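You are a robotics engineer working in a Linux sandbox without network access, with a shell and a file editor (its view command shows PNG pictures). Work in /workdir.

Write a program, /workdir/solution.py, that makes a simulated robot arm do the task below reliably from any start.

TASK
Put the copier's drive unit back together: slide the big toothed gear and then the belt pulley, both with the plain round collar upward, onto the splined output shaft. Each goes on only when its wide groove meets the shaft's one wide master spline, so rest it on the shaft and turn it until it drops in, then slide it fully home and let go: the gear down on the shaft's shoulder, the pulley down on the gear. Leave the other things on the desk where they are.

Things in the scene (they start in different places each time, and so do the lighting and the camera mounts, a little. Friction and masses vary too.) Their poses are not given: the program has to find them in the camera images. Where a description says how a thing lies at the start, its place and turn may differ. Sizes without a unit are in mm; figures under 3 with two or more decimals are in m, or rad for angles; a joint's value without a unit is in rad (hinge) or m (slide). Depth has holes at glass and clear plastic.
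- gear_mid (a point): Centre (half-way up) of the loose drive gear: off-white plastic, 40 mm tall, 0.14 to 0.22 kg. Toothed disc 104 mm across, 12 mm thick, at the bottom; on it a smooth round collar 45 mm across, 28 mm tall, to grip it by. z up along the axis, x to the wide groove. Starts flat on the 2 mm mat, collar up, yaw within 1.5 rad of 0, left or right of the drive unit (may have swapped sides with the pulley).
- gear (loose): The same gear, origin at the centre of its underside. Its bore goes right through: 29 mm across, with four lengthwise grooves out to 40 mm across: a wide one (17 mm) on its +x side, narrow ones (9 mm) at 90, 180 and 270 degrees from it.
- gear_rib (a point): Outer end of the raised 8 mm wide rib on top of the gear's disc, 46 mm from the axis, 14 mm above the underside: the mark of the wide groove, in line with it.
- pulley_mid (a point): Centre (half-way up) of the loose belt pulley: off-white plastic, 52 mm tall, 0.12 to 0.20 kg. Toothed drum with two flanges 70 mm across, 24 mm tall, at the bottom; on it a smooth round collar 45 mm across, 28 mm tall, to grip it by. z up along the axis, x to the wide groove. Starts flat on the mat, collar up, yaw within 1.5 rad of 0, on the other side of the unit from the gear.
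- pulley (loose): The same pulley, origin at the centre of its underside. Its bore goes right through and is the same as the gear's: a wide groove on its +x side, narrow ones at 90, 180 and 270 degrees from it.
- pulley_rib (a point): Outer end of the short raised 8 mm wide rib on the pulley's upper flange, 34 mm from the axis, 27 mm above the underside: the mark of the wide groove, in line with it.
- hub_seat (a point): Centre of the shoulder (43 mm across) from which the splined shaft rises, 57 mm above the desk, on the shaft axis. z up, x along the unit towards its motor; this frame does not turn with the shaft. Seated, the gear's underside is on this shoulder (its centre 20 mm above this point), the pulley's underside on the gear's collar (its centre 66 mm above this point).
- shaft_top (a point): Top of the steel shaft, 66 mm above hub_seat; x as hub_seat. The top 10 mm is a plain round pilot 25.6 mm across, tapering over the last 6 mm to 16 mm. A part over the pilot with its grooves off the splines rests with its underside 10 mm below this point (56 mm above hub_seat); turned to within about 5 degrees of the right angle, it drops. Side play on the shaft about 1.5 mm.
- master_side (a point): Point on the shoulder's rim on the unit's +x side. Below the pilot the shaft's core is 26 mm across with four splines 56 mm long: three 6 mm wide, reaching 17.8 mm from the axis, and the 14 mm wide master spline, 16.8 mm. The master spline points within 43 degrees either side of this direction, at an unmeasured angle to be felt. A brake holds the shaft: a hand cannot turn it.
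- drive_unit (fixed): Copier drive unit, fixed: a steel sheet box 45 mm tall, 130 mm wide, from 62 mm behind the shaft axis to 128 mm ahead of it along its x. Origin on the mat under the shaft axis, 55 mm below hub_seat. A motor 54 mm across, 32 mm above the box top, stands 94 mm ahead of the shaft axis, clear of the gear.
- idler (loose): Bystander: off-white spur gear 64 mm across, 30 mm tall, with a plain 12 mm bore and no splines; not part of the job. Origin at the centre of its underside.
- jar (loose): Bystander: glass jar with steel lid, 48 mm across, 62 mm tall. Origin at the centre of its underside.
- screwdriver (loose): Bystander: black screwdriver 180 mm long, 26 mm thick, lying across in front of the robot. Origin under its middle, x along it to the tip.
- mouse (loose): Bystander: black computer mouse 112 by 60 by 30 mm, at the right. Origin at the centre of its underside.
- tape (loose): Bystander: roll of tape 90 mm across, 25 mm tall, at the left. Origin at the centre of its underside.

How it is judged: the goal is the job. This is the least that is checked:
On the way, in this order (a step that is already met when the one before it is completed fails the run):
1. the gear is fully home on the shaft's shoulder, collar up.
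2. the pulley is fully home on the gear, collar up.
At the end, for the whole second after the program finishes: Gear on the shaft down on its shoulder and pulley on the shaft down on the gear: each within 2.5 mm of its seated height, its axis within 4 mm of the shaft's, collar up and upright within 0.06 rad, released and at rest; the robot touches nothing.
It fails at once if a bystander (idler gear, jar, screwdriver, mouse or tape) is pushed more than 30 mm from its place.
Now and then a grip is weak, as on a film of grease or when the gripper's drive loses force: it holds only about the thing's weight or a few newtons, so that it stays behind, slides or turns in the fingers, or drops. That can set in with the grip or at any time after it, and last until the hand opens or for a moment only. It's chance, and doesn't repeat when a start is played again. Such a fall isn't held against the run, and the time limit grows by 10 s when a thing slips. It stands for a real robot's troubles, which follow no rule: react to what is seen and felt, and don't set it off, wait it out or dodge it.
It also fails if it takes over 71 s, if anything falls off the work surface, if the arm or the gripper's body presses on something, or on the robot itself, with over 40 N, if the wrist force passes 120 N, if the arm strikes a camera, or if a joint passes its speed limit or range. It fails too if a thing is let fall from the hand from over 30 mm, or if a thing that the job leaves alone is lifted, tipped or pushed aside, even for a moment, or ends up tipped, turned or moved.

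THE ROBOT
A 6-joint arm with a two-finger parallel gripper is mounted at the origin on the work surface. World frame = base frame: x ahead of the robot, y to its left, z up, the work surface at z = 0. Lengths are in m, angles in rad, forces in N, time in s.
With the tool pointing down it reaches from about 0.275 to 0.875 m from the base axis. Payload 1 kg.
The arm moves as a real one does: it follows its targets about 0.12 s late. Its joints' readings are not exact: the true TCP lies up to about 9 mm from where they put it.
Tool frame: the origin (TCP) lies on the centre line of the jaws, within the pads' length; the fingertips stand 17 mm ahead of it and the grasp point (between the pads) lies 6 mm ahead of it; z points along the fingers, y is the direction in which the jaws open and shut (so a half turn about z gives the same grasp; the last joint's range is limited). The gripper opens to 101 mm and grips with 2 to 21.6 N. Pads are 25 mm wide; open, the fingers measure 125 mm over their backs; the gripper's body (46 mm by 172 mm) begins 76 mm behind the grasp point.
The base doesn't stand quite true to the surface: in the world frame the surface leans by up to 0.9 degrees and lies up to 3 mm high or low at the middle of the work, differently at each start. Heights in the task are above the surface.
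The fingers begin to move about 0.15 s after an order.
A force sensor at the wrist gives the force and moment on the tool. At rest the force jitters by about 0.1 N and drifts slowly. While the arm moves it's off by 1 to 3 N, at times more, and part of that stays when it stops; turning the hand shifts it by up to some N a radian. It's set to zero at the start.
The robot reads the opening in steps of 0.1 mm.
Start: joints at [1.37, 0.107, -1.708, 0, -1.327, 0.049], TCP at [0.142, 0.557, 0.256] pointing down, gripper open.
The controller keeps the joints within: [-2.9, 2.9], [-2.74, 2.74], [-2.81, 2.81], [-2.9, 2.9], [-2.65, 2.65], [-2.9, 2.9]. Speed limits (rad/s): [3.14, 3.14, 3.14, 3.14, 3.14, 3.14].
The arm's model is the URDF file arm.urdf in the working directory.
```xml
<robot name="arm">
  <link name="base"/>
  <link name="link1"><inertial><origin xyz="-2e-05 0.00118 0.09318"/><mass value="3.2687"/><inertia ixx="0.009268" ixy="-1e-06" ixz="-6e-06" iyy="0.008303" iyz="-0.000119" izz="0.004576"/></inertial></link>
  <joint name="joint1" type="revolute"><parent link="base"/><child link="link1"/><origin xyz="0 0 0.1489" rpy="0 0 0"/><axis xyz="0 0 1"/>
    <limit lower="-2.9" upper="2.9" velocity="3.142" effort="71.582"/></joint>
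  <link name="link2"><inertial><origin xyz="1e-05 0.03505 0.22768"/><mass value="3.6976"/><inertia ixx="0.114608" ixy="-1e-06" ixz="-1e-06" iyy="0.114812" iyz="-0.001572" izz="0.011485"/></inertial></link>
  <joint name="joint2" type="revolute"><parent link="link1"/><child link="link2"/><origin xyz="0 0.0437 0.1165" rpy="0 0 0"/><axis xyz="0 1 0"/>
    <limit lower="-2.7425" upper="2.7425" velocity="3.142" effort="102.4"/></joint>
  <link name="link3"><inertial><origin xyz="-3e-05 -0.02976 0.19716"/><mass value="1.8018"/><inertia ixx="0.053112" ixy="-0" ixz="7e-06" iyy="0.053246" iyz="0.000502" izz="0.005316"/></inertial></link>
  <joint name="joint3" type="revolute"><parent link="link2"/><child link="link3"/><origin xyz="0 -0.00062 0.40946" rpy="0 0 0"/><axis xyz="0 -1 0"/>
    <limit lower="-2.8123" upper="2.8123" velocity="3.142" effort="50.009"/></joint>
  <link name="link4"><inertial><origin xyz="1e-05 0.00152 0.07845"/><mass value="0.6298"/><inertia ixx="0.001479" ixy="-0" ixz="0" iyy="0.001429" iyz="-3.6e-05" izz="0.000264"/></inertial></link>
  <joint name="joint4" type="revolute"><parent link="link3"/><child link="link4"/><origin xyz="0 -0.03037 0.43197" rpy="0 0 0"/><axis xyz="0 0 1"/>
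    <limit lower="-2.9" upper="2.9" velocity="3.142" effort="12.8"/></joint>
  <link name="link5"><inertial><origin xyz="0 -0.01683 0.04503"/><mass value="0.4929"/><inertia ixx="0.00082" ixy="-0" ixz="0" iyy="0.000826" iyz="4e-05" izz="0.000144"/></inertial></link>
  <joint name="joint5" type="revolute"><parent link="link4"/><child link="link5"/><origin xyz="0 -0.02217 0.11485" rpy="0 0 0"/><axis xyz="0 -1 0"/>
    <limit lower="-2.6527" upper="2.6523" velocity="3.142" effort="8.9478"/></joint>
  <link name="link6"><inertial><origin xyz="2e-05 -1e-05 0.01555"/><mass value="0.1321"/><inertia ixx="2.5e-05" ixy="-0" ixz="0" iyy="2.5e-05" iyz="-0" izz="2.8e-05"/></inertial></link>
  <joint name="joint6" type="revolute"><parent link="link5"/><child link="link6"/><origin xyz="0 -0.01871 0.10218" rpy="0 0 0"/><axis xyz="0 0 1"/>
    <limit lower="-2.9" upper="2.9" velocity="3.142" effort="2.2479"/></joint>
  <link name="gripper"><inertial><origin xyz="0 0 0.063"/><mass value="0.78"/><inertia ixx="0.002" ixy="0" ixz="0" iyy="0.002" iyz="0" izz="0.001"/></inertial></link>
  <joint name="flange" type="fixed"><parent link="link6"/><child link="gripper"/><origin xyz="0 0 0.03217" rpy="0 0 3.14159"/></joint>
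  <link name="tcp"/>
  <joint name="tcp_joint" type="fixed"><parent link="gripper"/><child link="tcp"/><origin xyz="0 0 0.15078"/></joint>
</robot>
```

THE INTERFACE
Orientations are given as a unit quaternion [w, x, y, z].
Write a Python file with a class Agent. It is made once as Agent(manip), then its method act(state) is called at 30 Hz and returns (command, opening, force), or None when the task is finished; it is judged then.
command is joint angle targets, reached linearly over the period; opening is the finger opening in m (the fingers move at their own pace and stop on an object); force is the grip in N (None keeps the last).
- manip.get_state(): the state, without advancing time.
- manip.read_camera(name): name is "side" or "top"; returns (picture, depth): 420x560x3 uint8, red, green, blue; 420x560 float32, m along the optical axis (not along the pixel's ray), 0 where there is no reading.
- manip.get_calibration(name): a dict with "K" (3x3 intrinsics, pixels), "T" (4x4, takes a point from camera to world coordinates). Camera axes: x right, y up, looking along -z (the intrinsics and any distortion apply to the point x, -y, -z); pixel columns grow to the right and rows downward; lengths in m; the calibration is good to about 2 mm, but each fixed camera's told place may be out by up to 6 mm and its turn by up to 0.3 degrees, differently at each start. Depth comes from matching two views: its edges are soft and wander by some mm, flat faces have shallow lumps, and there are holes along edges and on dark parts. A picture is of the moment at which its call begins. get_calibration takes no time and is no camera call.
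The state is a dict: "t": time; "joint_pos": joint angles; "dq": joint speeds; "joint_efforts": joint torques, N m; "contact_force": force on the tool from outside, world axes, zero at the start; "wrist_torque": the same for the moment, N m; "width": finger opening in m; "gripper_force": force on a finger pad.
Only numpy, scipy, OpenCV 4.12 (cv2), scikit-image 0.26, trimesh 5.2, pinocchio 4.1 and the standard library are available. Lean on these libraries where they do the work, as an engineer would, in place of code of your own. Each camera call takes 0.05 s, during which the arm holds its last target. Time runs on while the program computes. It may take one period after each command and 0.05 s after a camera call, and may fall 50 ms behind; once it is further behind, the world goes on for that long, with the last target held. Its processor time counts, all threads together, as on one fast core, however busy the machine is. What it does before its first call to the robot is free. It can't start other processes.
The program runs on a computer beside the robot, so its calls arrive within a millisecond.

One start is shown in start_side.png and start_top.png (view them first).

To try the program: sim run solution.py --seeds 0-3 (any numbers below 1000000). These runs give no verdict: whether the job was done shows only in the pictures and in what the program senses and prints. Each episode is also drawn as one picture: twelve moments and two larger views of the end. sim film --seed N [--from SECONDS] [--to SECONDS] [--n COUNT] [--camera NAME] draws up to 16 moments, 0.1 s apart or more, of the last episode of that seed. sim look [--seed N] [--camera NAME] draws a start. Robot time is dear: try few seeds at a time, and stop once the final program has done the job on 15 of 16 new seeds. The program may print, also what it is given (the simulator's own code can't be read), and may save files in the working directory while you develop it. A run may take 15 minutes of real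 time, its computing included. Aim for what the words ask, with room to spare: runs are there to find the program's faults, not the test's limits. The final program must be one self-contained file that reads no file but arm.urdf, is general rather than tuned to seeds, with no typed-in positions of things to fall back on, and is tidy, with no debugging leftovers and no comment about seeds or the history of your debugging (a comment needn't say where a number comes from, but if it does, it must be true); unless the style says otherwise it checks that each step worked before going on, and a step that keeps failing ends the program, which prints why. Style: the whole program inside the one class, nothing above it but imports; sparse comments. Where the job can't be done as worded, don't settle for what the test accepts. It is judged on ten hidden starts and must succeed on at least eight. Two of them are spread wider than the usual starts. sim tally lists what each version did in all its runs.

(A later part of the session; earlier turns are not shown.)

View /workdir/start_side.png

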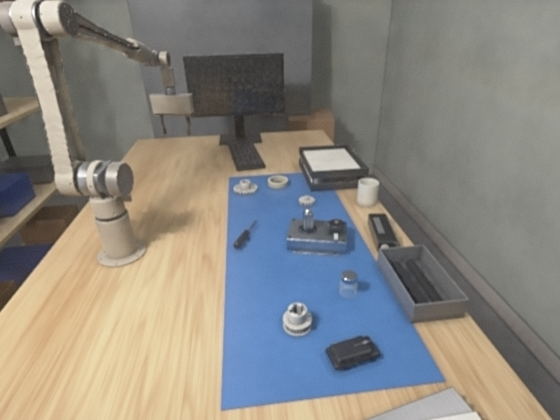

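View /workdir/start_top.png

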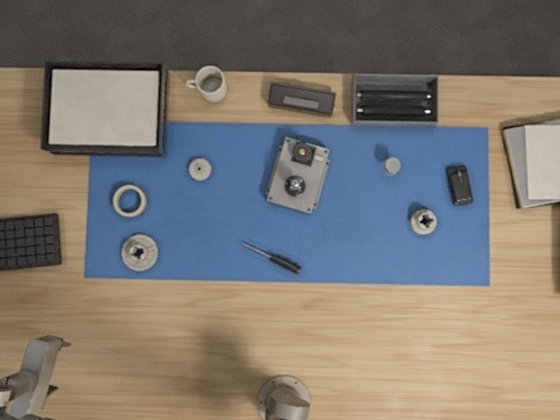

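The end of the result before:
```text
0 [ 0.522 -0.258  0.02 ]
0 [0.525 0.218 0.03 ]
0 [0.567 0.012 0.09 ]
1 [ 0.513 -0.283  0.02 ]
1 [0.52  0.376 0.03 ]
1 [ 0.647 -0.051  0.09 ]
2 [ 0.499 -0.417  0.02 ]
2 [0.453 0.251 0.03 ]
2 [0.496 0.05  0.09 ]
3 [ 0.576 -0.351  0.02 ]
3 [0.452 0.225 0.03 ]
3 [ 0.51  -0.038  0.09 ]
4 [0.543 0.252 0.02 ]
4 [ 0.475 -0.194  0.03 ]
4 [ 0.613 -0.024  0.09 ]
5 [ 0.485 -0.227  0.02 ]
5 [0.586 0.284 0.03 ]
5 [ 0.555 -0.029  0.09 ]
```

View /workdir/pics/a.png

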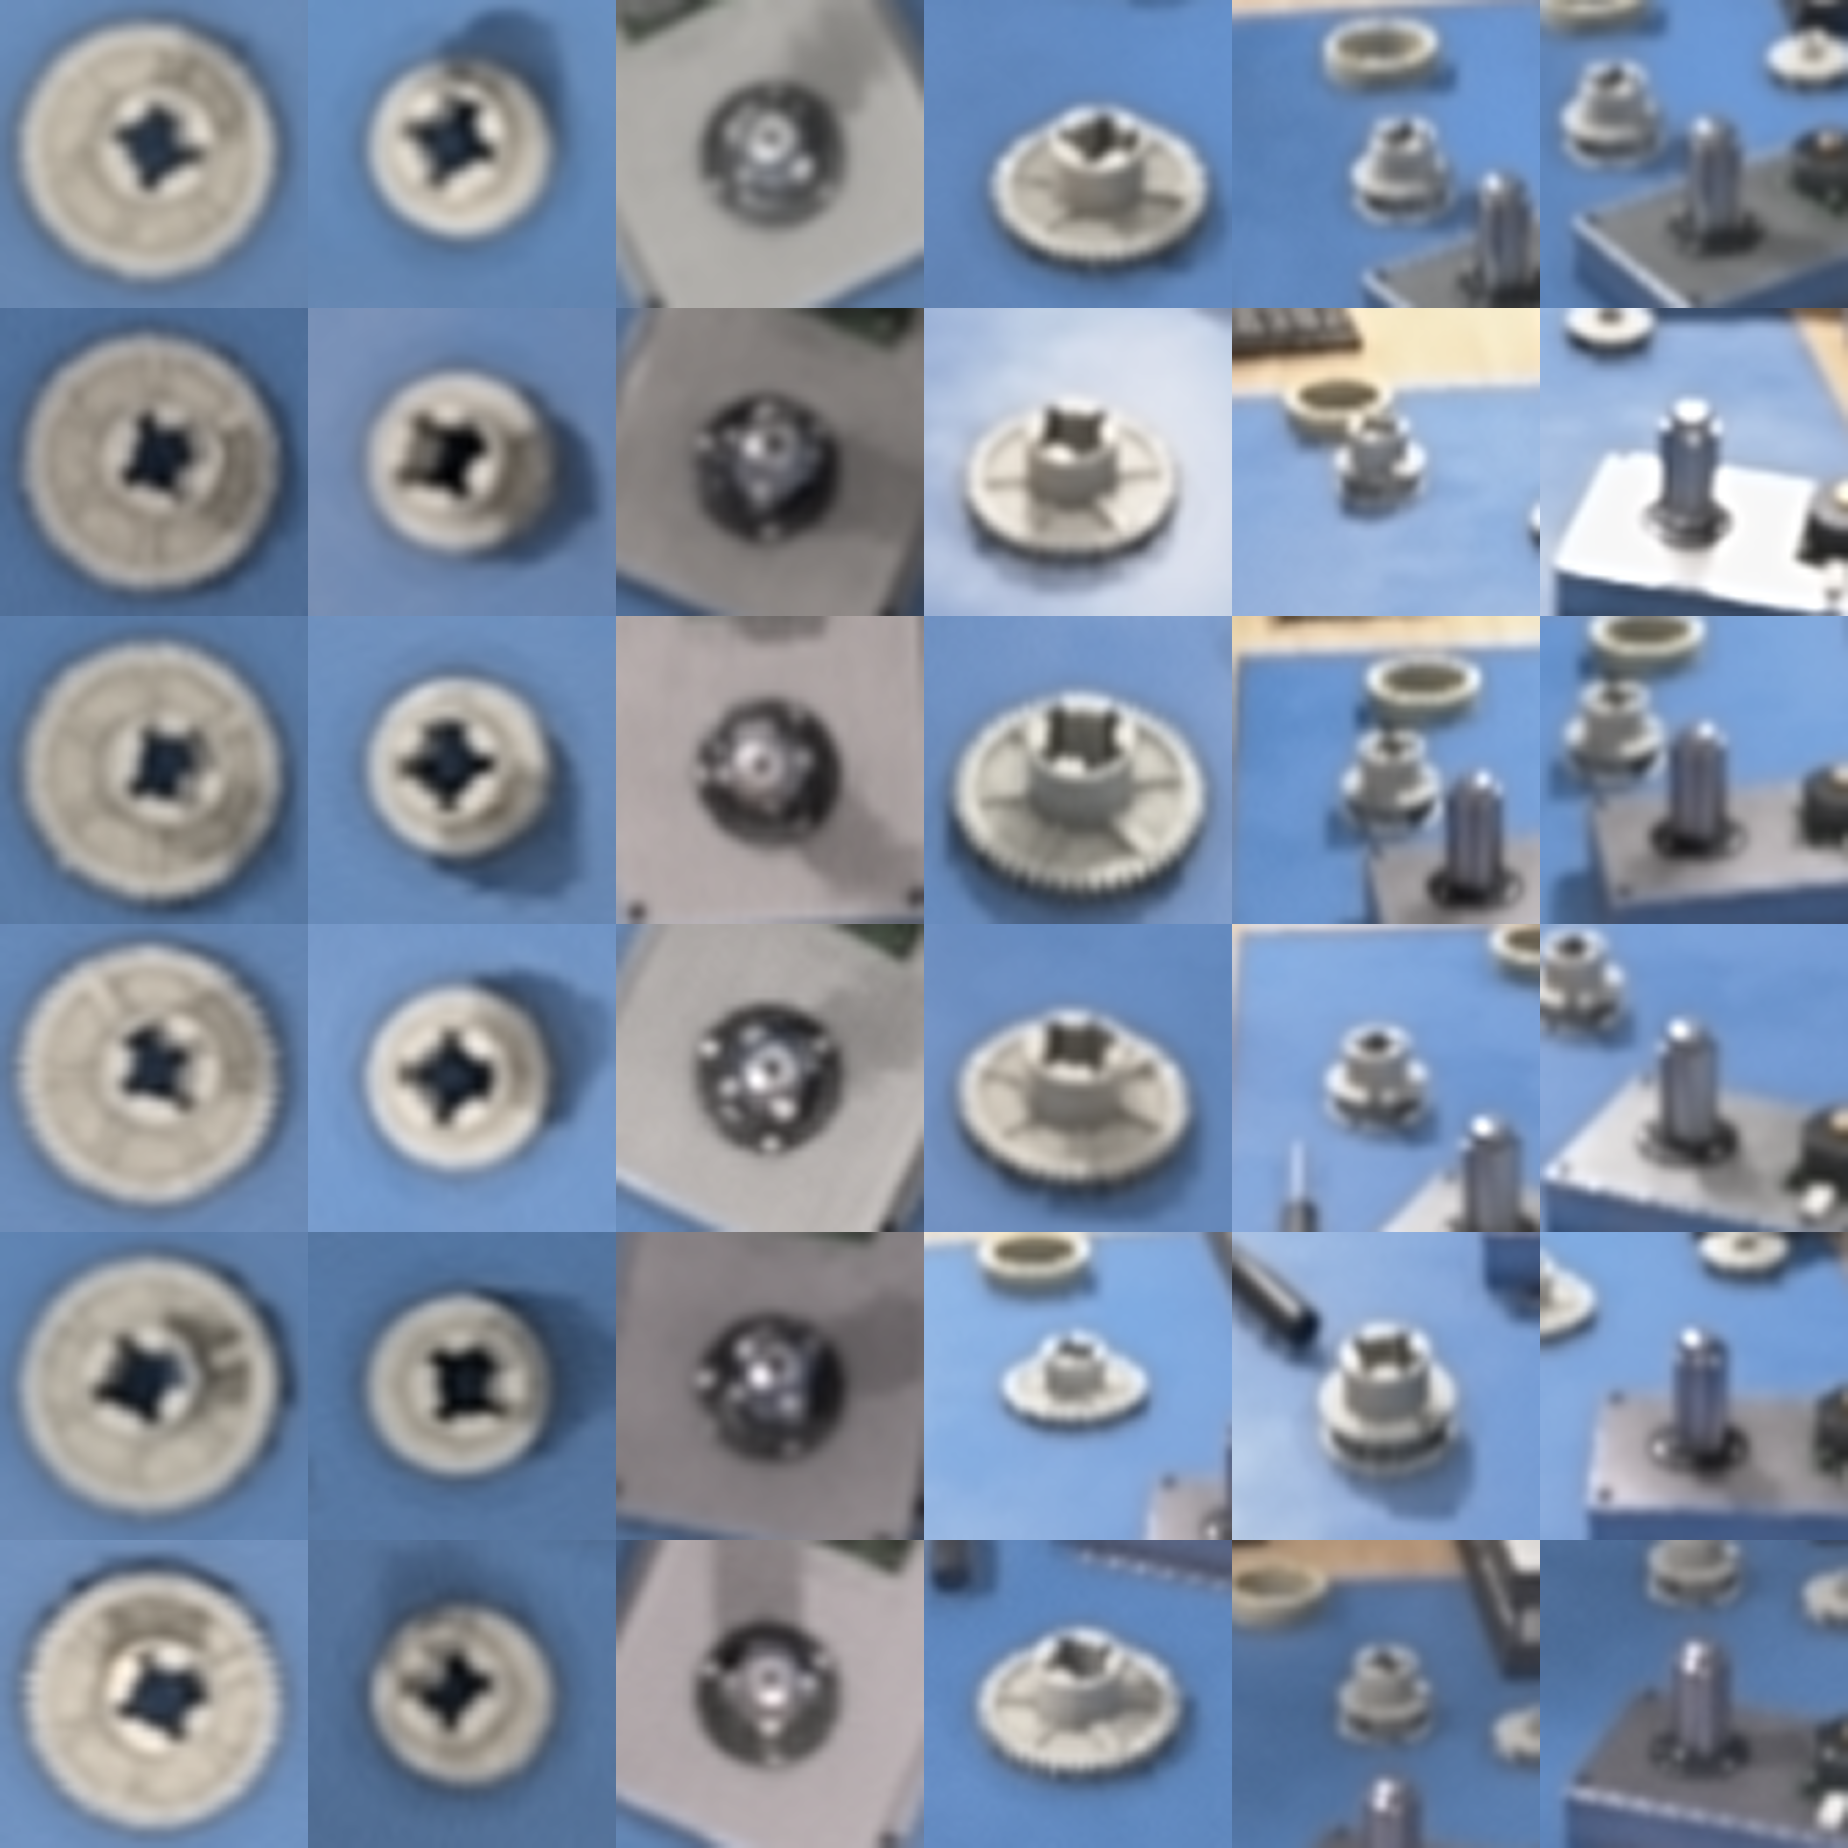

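```bash
cd /workdir; cat > dev/per.py <<'E'
import numpy as np,pickle,cv2,time
from scipy import ndimage, optimize
class P:
    CELL=0.002
    X0,Y0,NX,NY=0.2,-0.65,330,650
    PARTS={'gear':dict(radius=0.052,disc=0.012,height=0.040),'pulley':dict(radius=0.035,disc=0.024,height=0.052)}
    def project(s,p):
        c=(p-s.T[:3,3])@s.T[:3,:3]
        return s.K[0,2]-s.K[0,0]*c[...,0]/c[...,2], s.K[1,2]+s.K[1,1]*c[...,1]/c[...,2]
    def lift(s,x,y,h):
        x,y=np.broadcast_arrays(x,y)
        return np.stack([x,y,s.plane[0]*x+s.plane[1]*y+s.plane[2]+h],-1)
    def sample(s,img,x,y,h):
        u,v=s.project(s.lift(x,y,h))
        return cv2.remap(img,u.astype('f4'),v.astype('f4'),cv2.INTER_CUBIC)
    def look(s,shots,cal):
        s.K,s.T=cal['K'],cal['T']
        s.rgb=np.mean([a for a,_ in shots],0).astype('f4')
        D=np.array([b for _,b in shots]); n=(D>0).sum(0); dep=D.sum(0)/np.maximum(n,1)
        v,u=np.indices(dep.shape)
        p=np.stack([(u-s.K[0,2])/s.K[0,0]*dep,(s.K[1,2]-v)/s.K[1,1]*dep,-dep],-1)@s.T[:3,:3].T+s.T[:3,3]
        blue=(s.rgb[...,2]-s.rgb[...,0])/(s.rgb[...,2]+s.rgb[...,0]+1)
        m=p[(blue>0.15)&(n>0)&(abs(p[...,2])<0.04)][::5]
        s.plane=np.linalg.lstsq(np.c_[m[:,:2],np.ones(len(m))],m[:,2],rcond=None)[0]
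        h=p[...,2]-s.lift(p[...,0],p[...,1],0)[...,2]
        i=np.rint((p[...,0]-s.X0)/s.CELL).astype(int); j=np.rint((p[...,1]-s.Y0)/s.CELL).astype(int)
        ok=(n>0)&(i>=0)&(i<s.NX)&(j>=0)&(j<s.NY)
        k=i[ok]*s.NY+j[ok]
        def grid(val):
            return cv2.GaussianBlur(np.bincount(k,val,s.NX*s.NY).reshape(s.NX,s.NY).astype('f4'),(0,0),1.0)
        w=grid(np.ones(len(k)))+1e-6
        s.height=grid(h[ok])/w
        s.blue=grid(blue[ok])/w
        s.grey=grid(s.rgb.mean(-1)[ok])/w
        s.blueim=blue
    def match(s,tmpl,mask):
        n=tmpl.shape[0]//2
        pad=cv2.copyMakeBorder(s.height,n,n,n,n,cv2.BORDER_CONSTANT)
        mask=(mask/mask.sum()).astype('f4'); tmpl=tmpl.astype('f4')
        cc=lambda a,b: cv2.matchTemplate(a,b,cv2.TM_CCORR)
        mean=cc(pad,mask)-(mask*tmpl).sum()
        sq=cc(pad*pad,mask)-2*cc(pad,mask*tmpl)+(mask*tmpl**2).sum()
        return np.sqrt(np.maximum(sq-mean**2,0)),mean
    def find(s,name):
        pt=s.PARTS[name]
        g=np.arange(-32,33)*s.CELL; r=np.hypot(*np.meshgrid(g,g))
        t=np.select([r<0.0155,r<0.0225,r<pt['radius']],[0.01,pt['height'],pt['disc']],0)
        t=cv2.GaussianBlur(t,(0,0),1.8)
        e,mean=s.match(t,(r<pt['radius']+0.011)/np.maximum(r,0.02))
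        out=[]
        e=e.copy()
        for _ in range(3):
            i,j=np.unravel_index(e.argmin(),e.shape)
            out.append((s.X0+i*s.CELL,s.Y0+j*s.CELL,e[i,j],mean[i,j]))
            cv2.circle(e,(int(j),int(i)),25,1,-1)
        return out
    def circle(s,img,xy,radius,h,reach=0.008):
        a=np.linspace(0,2*np.pi,72,endpoint=False)[:,None]
        xy=np.array(xy[:2])
        for span in (reach,0.005):
            r=radius+np.arange(-span,span,0.0004)
            prof=s.sample(img,xy[0]+r*np.cos(a),xy[1]+r*np.sin(a),h)
            gr=ndimage.gaussian_filter1d(prof,2.5,axis=1,order=1,mode='nearest')
            e=r[gr.argmax(1)]
            pts=xy+np.c_[e*np.cos(a[:,0]),e*np.sin(a[:,0])]
            f=optimize.least_squares(lambda c:np.hypot(*(pts-c[:2]).T)-c[2],[*xy,radius],loss='cauchy',f_scale=0.0007,x_scale=0.001)
            xy=f.x[:2]; radius=f.x[2]
        return xy,radius,np.mean(abs(f.fun)<0.0015)
    def bore(s,x,y,yaw):
        a=x*np.cos(yaw)+y*np.sin(yaw); b=y*np.cos(yaw)-x*np.sin(yaw)
        r=np.hypot(x,y)
        d=np.minimum(np.minimum(abs(a),abs(b))-0.0045,np.maximum(abs(b)-0.0085,-a))
        return np.clip(0.5-np.minimum(r-0.0145,np.maximum(d,r-0.020))/0.001,0,1)
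    def yaw(s,name,xy,base=0):
        H=s.PARTS[name]['height']
        g=np.arange(-28,29)*0.001; x,y=np.meshgrid(g,g,indexing='ij')
        top=s.lift(*xy,base+H); ray=top-s.T[:3,3]; sh=ray[:2]/-ray[2]*H
        img=s.sample(s.rgb,xy[0]+x,xy[1]+y,base+H)
        m=np.hypot(x,y)<0.023
        obs=img[m].astype(float)
        def res(p,show=False):
            op=s.bore(x-p[1],y-p[2],p[0]); th=op*s.bore(x-p[1]+sh[0],y-p[2]+sh[1],p[0])*s.bore(x-p[1]+sh[0]/2,y-p[2]+sh[1]/2,p[0])
            A=np.c_[cv2.GaussianBlur(op,(0,0),1.9)[m],cv2.GaussianBlur(th,(0,0),1.9)[m],np.ones(m.sum()),x[m]*50,y[m]*50]
            c=np.linalg.solve(A.T@A+1e-6*np.eye(5),A.T@obs)
            if show:
                o=np.zeros_like(img);o[m]=A@c;return np.hstack([img,o])
            return (A@c-obs).ravel()
        ang=np.radians(np.arange(0,360,10)); c=[np.sum(res([a,0,0])**2) for a in ang]
        a0=ang[np.argmin(c)]
        fits=[optimize.least_squares(res,[a0+k*np.pi/2,0,0],x_scale=[0.05,0.001,0.001],ftol=1e-3,max_nfev=8) for k in range(4)]
        fits.sort(key=lambda f:f.cost)
        return [(round(np.degrees((f.x[0]+np.pi)%(2*np.pi)-np.pi),1),round(np.sqrt(np.mean(f.fun**2)),1)) for f in fits],fits[0].x[1:]*1000,res(fits[0].x,True)
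    def unit(s):
        g=np.arange(-80,81)*s.CELL; x,y=np.meshgrid(g,g,indexing='ij')
        best=None
        r=np.hypot(x,y)
        e,mean=s.match(cv2.GaussianBlur(np.select([r<0.015,r<0.026],[0.118,0.055],0.045),(0,0),2)[50:-50,50:-50],((r<0.055)/np.maximum(r,0.02))[50:-50,50:-50])
        e=np.hypot(e,mean*0.5)
        i,j=np.unravel_index(e.argmin(),e.shape)
        xy=np.array([s.X0+i*s.CELL,s.Y0+j*s.CELL])
        c=s.circle(s.rgb.mean(-1),xy,0.029,0.048)
        xy2=c[0]
        hm=ndimage.map_coordinates(s.height,[(xy2[0]+x-s.X0)/s.CELL,(xy2[1]+y-s.Y0)/s.CELL],order=1)[::2,::2]
        x,y=x[::2,::2],y[::2,::2]
        def cost(w):
            a=x*np.cos(w)+y*np.sin(w); b=y*np.cos(w)-x*np.sin(w)
            t=0.045*((a>-0.062)&(a<0.128)&(abs(b)<0.065))+0.032*(np.hypot(a-0.094,b)<0.027)
            return np.sum(np.minimum(abs(hm-t),0.03))
        w=min(np.radians(np.arange(-180,180,1.5)),key=cost)
        return xy,e[i,j],c,np.degrees(w)
if __name__=='__main__':
  np.set_printoptions(precision=4,suppress=True)
  rows=[]
  for i in range(6):
    d=pickle.load(open(f'data/cap{i}.pkl','rb'))
    p=P();t=time.process_time();p.look(d['top'][:3],d['top_cal'])
    print(i,'plane',p.plane,p.lift(.52,0,0))
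    r=[]
    for n in p.PARTS:
        c=p.find(n);print(n,np.array(c).ravel())
        cc=p.circle(p.blueim,c[0],p.PARTS[n]['radius'],p.PARTS[n]['disc']-0.002);print('  ',cc)
        y=p.yaw(n,cc[0]);print('  ',np.array(y[0]).ravel(),y[1]);r.append(y[2])
    print(p.unit(),time.process_time()-t)
    rows.append(np.hstack(r))
  cv2.imwrite('pics/a.png',cv2.resize(np.vstack(rows).clip(0,255).astype('u1')[...,::-1],None,fx=3,fy=3))
E
python3 dev/per.py
```

View /workdir/pics/a.png

```text
0 plane [-0.0141  0.0048  0.0068] [ 0.52    0.     -0.0005]
gear [ 0.526  -0.26    0.0033 -0.0013  0.682   0.3     0.0058 -0.0055  0.534
  0.22    0.007  -0.0018]
   (array([ 0.5243, -0.2569]), np.float64(0.05347956602294805), np.float64(1.0))
   [ -16.    16.5  166.1   17.9 -107.6   20.5   72.4   21. ] [ 0.7674 -0.8512]
pulley [ 0.534   0.22    0.0044 -0.0034  0.526  -0.26    0.009  -0.0041  0.684
  0.302   0.0095 -0.0085]
   (array([0.5286, 0.2193]), np.float64(0.03767494347874792), np.float64(1.0))
   [ -18.6   17.8  159.8   23.    71.1   26.4 -109.8   30. ] [1.2508 1.6766]
(array([0.574, 0.012]), np.float32(0.0041493373), (array([0.5705, 0.0106]), np.float64(0.029579021288256086), np.float64(0.9722222222222222)), np.float64(27.0)) 0.3715534140000001
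1 plane [0.0088 0.0103 0.0024] [0.52  0.    0.007]
gear [ 0.516  -0.29    0.004  -0.0031  0.658   0.268   0.0053 -0.0065  0.412
 -0.522   0.007  -0.0109]
   (array([ 0.5136, -0.283 ]), np.float64(0.0535345078685662), np.float64(1.0))
   [ -61.3   15.    26.8   15.4 -150.2   18.3  120.6   19.9] [ 0.5535 -1.0048]
pulley [ 0.522   0.378   0.0049  0.      0.516  -0.292   0.0092 -0.0068  0.656
  0.274   0.0098 -0.0103]
   (array([0.5197, 0.3764]), np.float64(0.037644971561479695), np.float64(0.875))
   [ -59.1   20.3  120.1   24.1   29.2   25.  -156.    27.6] [0.5323 1.3609]
(array([ 0.65 , -0.054]), np.float32(0.0048355875), (array([ 0.6488, -0.0514]), np.float64(0.029635158584237407), np.float64(0.875)), np.float64(-22.5)) 0.314403765
2 plane [ 0.0166  0.0022 -0.0093] [ 0.52    0.     -0.0007]
gear [ 0.5    -0.424   0.0035 -0.0019  0.684   0.282   0.0058 -0.0066  0.696
  0.096   0.0071 -0.012 ]
   (array([ 0.4994, -0.4192]), np.float64(0.05382853787949835), np.float64(1.0))
   [ -57.9   13.2   29.5   17.9 -147.3   19.   123.9   19.8] [ 0.0125 -0.5771]
pulley [ 0.456   0.254   0.0059 -0.0016  0.5    -0.424   0.0085 -0.0053  0.684
  0.286   0.0099 -0.0109]
   (array([0.4549, 0.2541]), np.float64(0.03780878125673946), np.float64(0.9861111111111112))
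   [   3.8   17.6 -178.6   23.2   93.3   24.3  -86.9   29.3] [-0.3819  1.612 ]
(array([0.498, 0.052]), np.float32(0.0031995655), (array([0.4968, 0.0523]), np.float64(0.029215626862368352), np.float64(0.9166666666666666)), np.float64(4.5)) 0.2984857220000001
3 plane [0.0012 0.0097 0.0102] [0.52   0.     0.0108]
gear [ 0.582  -0.354   0.0045 -0.0025  0.718   0.278   0.0058 -0.0068  0.488
  0.492   0.0069 -0.0115]
   (array([ 0.5775, -0.3494]), np.float64(0.05336496687747722), np.float64(1.0))
   [  29.    19.  -147.4   22.8  -56.7   27.   121.1   28.9] [ 0.6794 -1.1526]
pulley [ 0.452   0.228   0.0063 -0.0014  0.584  -0.354   0.0096 -0.0065  0.712
  0.276   0.0098 -0.0105]
   (array([0.4517, 0.2248]), np.float64(0.03747546585894713), np.float64(1.0))
   [-94.9  18.5 172.7  23.   85.4  23.3  -2.2  23.9] [0.1796 1.245 ]
(array([ 0.512, -0.04 ]), np.float32(0.00314926), (array([ 0.5113, -0.0383]), np.float64(0.029118238669640875), np.float64(0.9027777777777778)), np.float64(-27.0)) 0.31372531299999995
4 plane [0.0017 0.014  0.0019] [0.52   0.     0.0028]
gear [ 0.546   0.254   0.0033 -0.0031  0.476  -0.196   0.0066 -0.0019  0.722
  0.29    0.0067 -0.0072]
   (array([0.5439, 0.2541]), np.float64(0.05304079277630669), np.float64(1.0))
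   [ -70.4   20.2  110.3   21.9   19.5   23.2 -164.9   23.9] [0.2754 0.865 ]
pulley [ 0.476  -0.196   0.0042 -0.004   0.546   0.254   0.0088 -0.0066  0.72
  0.3     0.0094 -0.0105]
   (array([ 0.475 , -0.1939]), np.float64(0.03773942104971003), np.float64(1.0))
   [ -40.1   15.9   48.8   18.3 -131.1   19.4  141.6   20.1] [ 0.4411 -1.4788]
(array([ 0.616, -0.03 ]), np.float32(0.005309551), (array([ 0.6169, -0.0257]), np.float64(0.02957407702601598), np.float64(0.8472222222222222)), np.float64(-12.000000000000002)) 0.3348449950000001
5 plane [-0.0098 -0.0034  0.0077] [0.52   0.     0.0026]
gear [ 0.484  -0.232   0.004  -0.0034  0.694   0.234   0.0059 -0.0061  0.38
  0.404   0.0072 -0.0103]
   (array([ 0.4836, -0.2278]), np.float64(0.053250389252568815), np.float64(1.0))
   [ -69.3   18.  -159.4   23.    20.4   24.7  111.8   25.1] [-0.1421 -1.7646]
pulley [ 0.59    0.286   0.0042 -0.001   0.694   0.232   0.0102 -0.0105  0.484
 -0.232   0.0103 -0.0076]
   (array([0.5864, 0.2846]), np.float64(0.038085420884701654), np.float64(1.0))
   [  2.7  15.4 179.4  17.6  94.7  19.  -83.4  21.5] [1.6121 2.5657]
(array([ 0.562, -0.028]), np.float32(0.003262949), (array([ 0.558 , -0.0285]), np.float64(0.029302846719336455), np.float64(0.9166666666666666)), np.float64(-24.000000000000004)) 0.29992513799999987
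```

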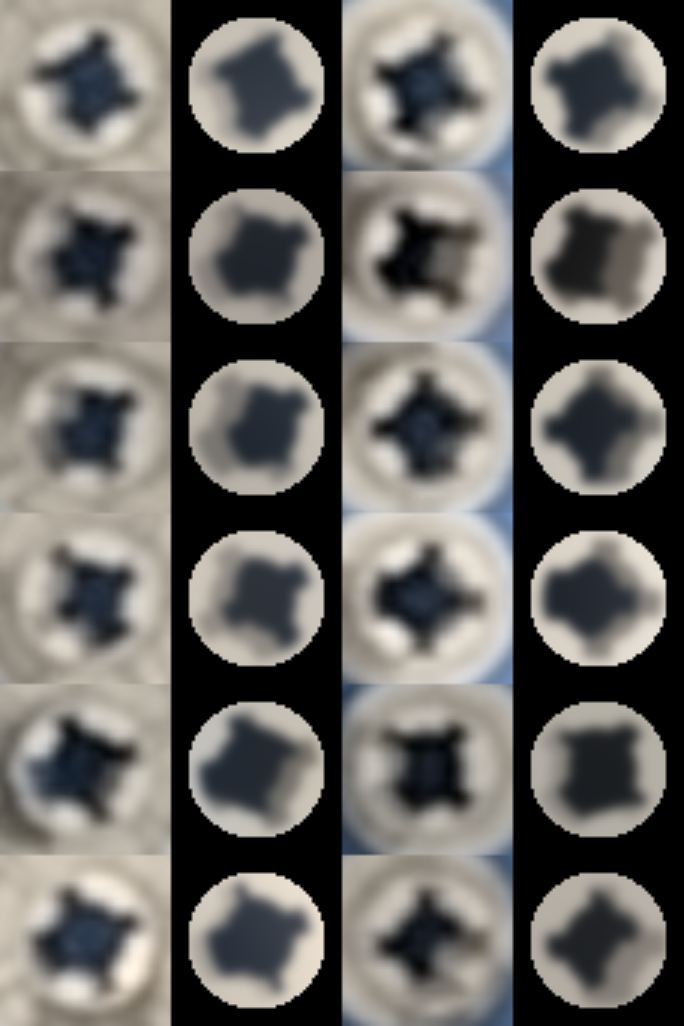

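```bash
cd /workdir; cat > dev/per2.py <<'E'
from per import *
np.set_printoptions(precision=2,suppress=True,linewidth=200)
S=[]
for i in range(6):
    d=pickle.load(open(f'data/cap{i}.pkl','rb'))
    p=P();p.look(d['top'][:3],d['top_cal'])
    for n in p.PARTS:
        c=p.find(n)
        cc=p.circle(-p.rgb[...,0],c[0],p.PARTS[n]['radius'],p.PARTS[n]['disc']-0.003)
        y=p.yaw(n,cc[0]);print(i,n,cc[0]*1000,cc[1]*1000,cc[2],y[1])
        H=p.PARTS[n]['height'];xy=cc[0]
        g=np.arange(-28,29)*0.001; x,yy=np.meshgrid(g,g,indexing='ij')
        top=p.lift(*xy,H); ray=top-p.T[:3,3]; sh=ray[:2]/-ray[2]*H
        S.append((p.sample(p.rgb,xy[0]+x,xy[1]+yy,H)@[.3,.59,.11],sh,np.radians(y[0][0][0])))
y=yy;m=np.hypot(x,y)<0.0225
def bore(x,y,yaw,q):
    a=x*np.cos(yaw)+y*np.sin(yaw); b=y*np.cos(yaw)-x*np.sin(yaw); r=np.hypot(x,y)
    d=np.minimum(np.minimum(abs(a),abs(b))-q[1]/1e3,np.maximum(abs(b)-q[2]/1e3,-a))
    return np.clip(0.5-np.minimum(r-q[0]/1e3,np.maximum(d,r-q[3]/1e3))/0.001,0,1)
def res(p,s,q,show=False):
    img,sh,_=s
    op=bore(x-p[1],y-p[2],p[0],q); th=op*bore(x-p[1]+sh[0],y-p[2]+sh[1],p[0],q)
    def bl(a):
        a=cv2.GaussianBlur(a,(0,0),q[4]); return (a+q[5]*(a-cv2.GaussianBlur(a,(0,0),3.5)))[m]
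    w=op-th
    core=np.clip(0.5-(np.hypot(x-p[1],y-p[2])-0.0155)/0.001,0,1)
    A=np.c_[bl(w*core),bl(w*(1-core)),bl(th),np.ones(m.sum()),x[m]*50,y[m]*50]
    c=np.linalg.solve(A.T@A+1e-3*np.eye(6),A.T@img[m])
    if show:
        o=np.zeros_like(img);o[m]=A@c;return np.hstack([img,o])
    return A@c-img[m]
fit=lambda s,q,k=0:optimize.least_squares(res,[s[2]+k*np.pi/2,0,0],x_scale=[0.05,0.001,0.001],args=(s,q),ftol=1e-3)
q=np.array([14.5,4.5,8.5,20,1.9,0.3])
for it in range(3):
    ps=[fit(s,q).x for s in S]
    q=optimize.least_squares(lambda q:np.concatenate([res(p,s,q) for p,s in zip(ps,S)]),q,diff_step=1e-2).x;print(q)
ims=[]
for s in S:
    f=[fit(s,q,k) for k in range(4)]
    print(np.degrees([a.x[0] for a in f]),np.array([np.sqrt(np.mean(a.fun**2)) for a in f]),f[0].x[1:]*1e3)
    ims.append(res(f[0].x,s,q,True))
cv2.imwrite('pics/a.png',cv2.resize(np.vstack([np.hstack(ims[i:i+2]) for i in range(0,12,2)]).clip(0,255).astype('u1'),None,fx=3,fy=3))
E
python3 dev/per2.py
```

View /workdir/pics/a.png

```text
0 gear [ 524.62 -257.11] 51.729774395629924 0.9722222222222222 [ 0.46 -0.6 ]
0 pulley [528.99 219.8 ] 36.069195662228395 1.0 [0.72 1.13]
1 gear [ 513.81 -283.15] 51.900997417493805 0.9722222222222222 [ 0.34 -0.9 ]
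1 pulley [520.13 377.53] 35.70003497359511 0.8333333333333334 [ 0.11 -0.01]
2 gear [ 499.46 -419.43] 52.06724151551786 0.9027777777777778 [-0.03 -0.44]
2 pulley [455.1  254.78] 35.94340932442549 0.9722222222222222 [-0.6   0.93]
3 gear [ 577.96 -349.48] 51.675513601127726 1.0 [ 0.14 -1.03]
3 pulley [451.76 225.63] 35.70239544511336 1.0 [0.14 0.28]
4 gear [544.14 254.39] 51.32691445976362 0.9861111111111112 [-0.06  0.24]
4 pulley [ 475.17 -194.1 ] 36.1207873076908 1.0 [ 0.4  -1.34]
5 gear [ 483.28 -228.02] 51.57629389581765 0.9861111111111112 [ 0.22 -1.58]
5 pulley [586.83 285.33] 36.22444681600427 0.8611111111111112 [1.15 1.75]
[13.32  4.32  8.08 19.15  3.17  3.19]
[12.99  3.96  7.88 18.94  3.08  3.03]
[12.86  3.84  7.81 18.82  3.09  3.04]
[-16.89  71.72 165.39 252.48] [12.61 20.02 17.21 18.93] [-0.17  0.2 ]
[-18.41  71.13 159.74 249.35] [ 9.64 23.44 22.2  26.72] [0.32 0.04]
[-61.43  25.18 119.33 210.59] [12.41 17.06 20.33 18.98] [-0.28  0.03]
[-59.33  29.25 119.74 202.79] [10.94 20.88 19.33 24.53] [-0.2  -0.17]
[-57.    27.99 125.98 213.85] [10.08 18.28 19.62 18.35] [-0.34  0.49]
[  3.93  93.19 180.81 273.44] [ 8.06 21.73 21.98 26.74] [-0.66 -0.15]
[ 29.   120.45 211.67 300.3 ] [13.44 27.5  22.9  26.26] [-0.36 -0.35]
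[-94.92  -2.71  85.2  172.61] [ 8.72 24.61 20.15 23.6 ] [ 0.1  -0.55]
[-70.59  19.62 109.04 196.32] [13.14 20.28 18.2  21.34] [-0.48 -0.34]
[-40.42  46.87 141.41 229.44] [10.47 16.76 18.34 18.37] [-0.05 -0.52]
[-69.13  18.95 111.55 201.82] [10.88 24.37 23.27 23.13] [-0.19  0.11]
[  2.97  95.41 179.54 280.77] [10.42 15.5  15.48 18.91] [0.7  1.04]
```

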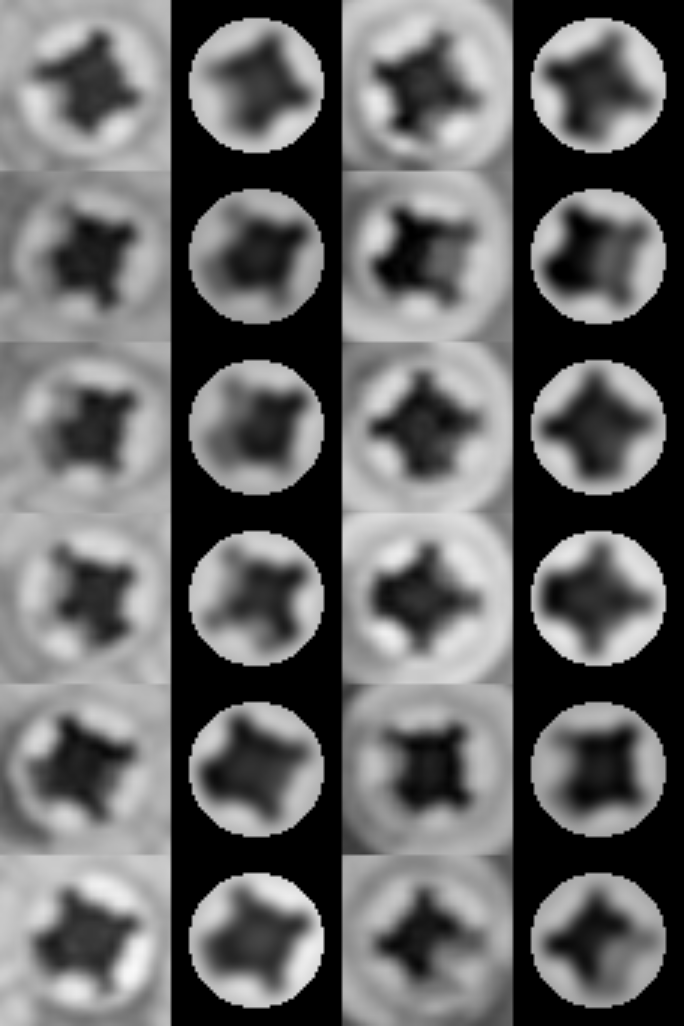

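```bash
cd /workdir; (sed -n '1,/^if __name__/p' dev/per.py | sed '$d'; cat <<'E'
import pinocchio as pin, glob
class Agent(P):
    def __init__(s,m):
        s.m=m; s.model=pin.buildModelFromUrdf('arm.urdf'); s.data=s.model.createData(); s.fid=s.model.getFrameId('tcp')
        s.gen=s.run(); s.log=[]; s.tag=''; s.shots={}; s.open=0.101; s.grip=21.6
    def fk(s,q):
        pin.framesForwardKinematics(s.model,s.data,q); return s.data.oMf[s.fid].copy()
    def ik(s,p,yaw):
        R=pin.rpy.rpyToMatrix(np.pi,0,yaw); q=s.q.copy()
        for _ in range(10):
            M=s.fk(q); e=np.r_[p-M.translation,pin.log3(R@M.rotation.T)]
            if np.linalg.norm(e)<1e-6:break
            q+=np.linalg.solve(pin.computeFrameJacobian(s.model,s.data,q,s.fid,pin.LOCAL_WORLD_ALIGNED),e)
        return q
    def act(s,st):
        s.st=st; M=s.fk(st['joint_pos']); s.pos=M.translation; s.F=st['contact_force']
        s.yw=np.arctan2(M.rotation[1,0],M.rotation[0,0])
        try: next(s.gen)
        except StopIteration:
            n=len(glob.glob('data/exp*.pkl')); pickle.dump((s.log,s.shots),open(f'data/exp{n}.pkl','wb')); print('saved',n); return None
        s.q=s.ik(s.c[:3],s.c[3])
        s.log.append(dict(st,tag=s.tag,c=s.c.copy(),pos=s.pos,yw=s.yw,qc=s.q.copy(),open=s.open))
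        return s.q,s.open,s.grip
    def move(s,c,T):
        a=s.c.copy(); n=int(T*30)
        for i in range(1,n+1):
            u=i/n; s.c=a+(np.array(c)-a)*u**3*(10-15*u+6*u*u); yield
    def wait(s,T):
        for _ in range(int(T*30)): yield
    def shot(s,k):
        s.shots[k]={c:(s.m.read_camera(c),s.m.get_calibration(c)) for c in('top','side')}; s.shots[k]['pos']=s.pos
    def touch(s,v,F,dmax):
        yield from s.wait(.3)
        f0=s.F.copy(); z=s.c[2]
        while s.F[2]-f0[2]<F and z-s.c[2]<dmax:
            s.c[2]-=v/30; yield
        print(s.tag,'touch',s.pos,s.c,s.F-f0)
    def run(s):
        np.set_printoptions(precision=4,suppress=True)
        s.q=s.st['joint_pos'].copy(); s.c=np.r_[s.pos,s.yw]; print(s.c)
        s.look([s.m.read_camera('top') for _ in range(3)],s.m.get_calibration('top')); s.shot('start')
        c=s.find('gear'); g=s.circle(-s.rgb[...,0],c[0],0.052,0.009)[0]; gy=np.radians(s.yaw('gear',g)[0][0][0])
        u=s.unit(); sh=u[2][0]; uy=np.radians(u[3]); print(g,gy,sh,uy,s.plane)
        y0=s.c[3]-1.37+0.049
        yield
        a=y0+gy-uy
        s.tag='go'; yield from s.move([*g,0.2,a+np.pi/2],2.5)
        s.open=0.085
        yield from s.move([*g,0.002+0.04+0.017+0.02,a+np.pi/2],1.0)
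        s.tag='down'; yield from s.touch(0.025,5,0.07)
        z=s.pos[2]; s.tag='held'; yield from s.wait(.4)
        s.tag='up'; yield from s.move([*g,z+0.005,a+np.pi/2],.3)
        s.tag='close1'; s.open=0.0; yield from s.wait(1); s.shot('g1'); print(s.st['width'])
        s.tag='open1'; s.open=0.08; yield from s.wait(.5)
        s.tag='turn'; yield from s.move([*g,z+0.005,a],1.1)
        s.tag='close2'; s.open=0.0; yield from s.wait(1); s.shot('g2'); print(s.st['width'])
        s.tag='lift'; yield from s.move([*g,z+0.14,a],1.0); yield from s.wait(.5)
        s.tag='carry'; yield from s.move([*sh,z+0.14,y0-0.9],1.5); yield from s.wait(.5); s.shot('hover')
        s.tag='shaft'; yield from s.touch(0.01,8,0.05); yield from s.wait(1); s.shot('rest')
        s.tag='x'; c=s.c.copy()
        for d in ([.003,0],[-.003,0],[0,0],[0,.003],[0,-.003],[0,0]):
            yield from s.move(c+[*d,0,0],.5); yield from s.wait(.2)
        s.tag='sweep'
        for i in range(130):
            s.c[3]+=0.4/30; yield
            if abs(s.st['wrist_torque'][2])>0.5: break
        yield from s.wait(.5)
E
) > dev/exp1.py; sim run dev/exp1.py --seeds 1
cat > dev/plot.py <<'E'
import sys,pickle,numpy as np,cv2
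log,sh=pickle.load(open(sys.argv[1],'rb'))
t0,t1=(map(float,sys.argv[2:4]) if len(sys.argv)>2 else (0,99))
log=[l for l in log if t0<=l['t']<=t1]
A=lambda k:np.array([l[k] for l in log]); t=A('t'); c=A('c'); pos=A('pos')
ser=[('F',A('contact_force')),('M',A('wrist_torque')),('pos-cmd mm',np.clip((pos-c[:,:3])*1e3,-8,8)),('z mm',np.c_[pos[:,2],c[:,2]]*1e3),('xy rel mm',np.c_[pos[:,:2]-pos[-1,:2],c[:,:2]-pos[-1,:2]]*1e3),('yaw',np.degrees(np.c_[np.unwrap(A('yw')),c[:,3]])),('width/gripF',np.c_[A('width')*1e3,A('gripper_force')])]
W,H=1700,190; im=np.full((H*len(ser)+30,W+70,3),255,'u1'); X=(65+(t-t[0])/(t[-1]-t[0])*W).astype(int)
for k,(n,v) in enumerate(ser):
    lo,hi=v.min(),v.max()+1e-6; Y=lambda a:(k*H+H-8-(a-lo)/(hi-lo)*(H-25)).astype(int)
    for g in np.linspace(lo,hi,5):
        cv2.line(im,(65,int(Y(g))),(W+65,int(Y(g))),(220,220,220)); cv2.putText(im,f'{g:.4g}',(0,int(Y(g))),0,.4,(0,0,0))
    for j in range(v.shape[1]): cv2.polylines(im,[np.c_[X,Y(v[:,j])].astype('i4')],False,[(0,0,255),(0,160,0),(255,0,0),(0,170,220)][j],1,cv2.LINE_AA)
    cv2.putText(im,n,(70,k*H+14),0,.5,(0,0,0))
q=0
for i,l in enumerate(log):
    if i==0 or l['tag']!=log[i-1]['tag']:
        q+=1;cv2.line(im,(X[i],0),(X[i],H*len(ser)),(180,180,180)); cv2.putText(im,f"{l['tag']} {l['t']:.1f}",(X[i],H*len(ser)+12+14*(q%2)),0,.4,(0,0,0))
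cv2.imwrite('pics/plot.png',im)
E
python3 dev/plot.py data/exp0.pkl; ls pics
```

View /workdir/pics/plot.png

```text
seed 1: ran (27.76 s, 0.11 s of it while the program computed)
  peaks (forces smoothed over 0.04 s; joint_speed as a share of its limit): {'wrist_N': 9.09, 'joint_speed': 0.83}
  printed:
    [0.1402 0.5515 0.248  1.3204]
    [ 0.5246 -0.2571] -0.2792526803190927 [0.5705 0.0106] 0.47123889803846897 [-0.0141  0.0048  0.0068]
    down touch [ 0.5247 -0.2572  0.0352] [ 0.5246 -0.2571  0.0323  0.8197] [-0.5085  1.3055  6.7165]
    0.044238
    0.044238
    shaft touch [0.5722 0.0105 0.1614] [ 0.5705  0.0106  0.1565 -0.9006] [-1.559   0.2843  8.0788]
    saved 0
seed 1 drawn, picture: /workdir/pics/film_7_1.png
1 run
a.png
b.png
film_7_1.png
plot.png
```

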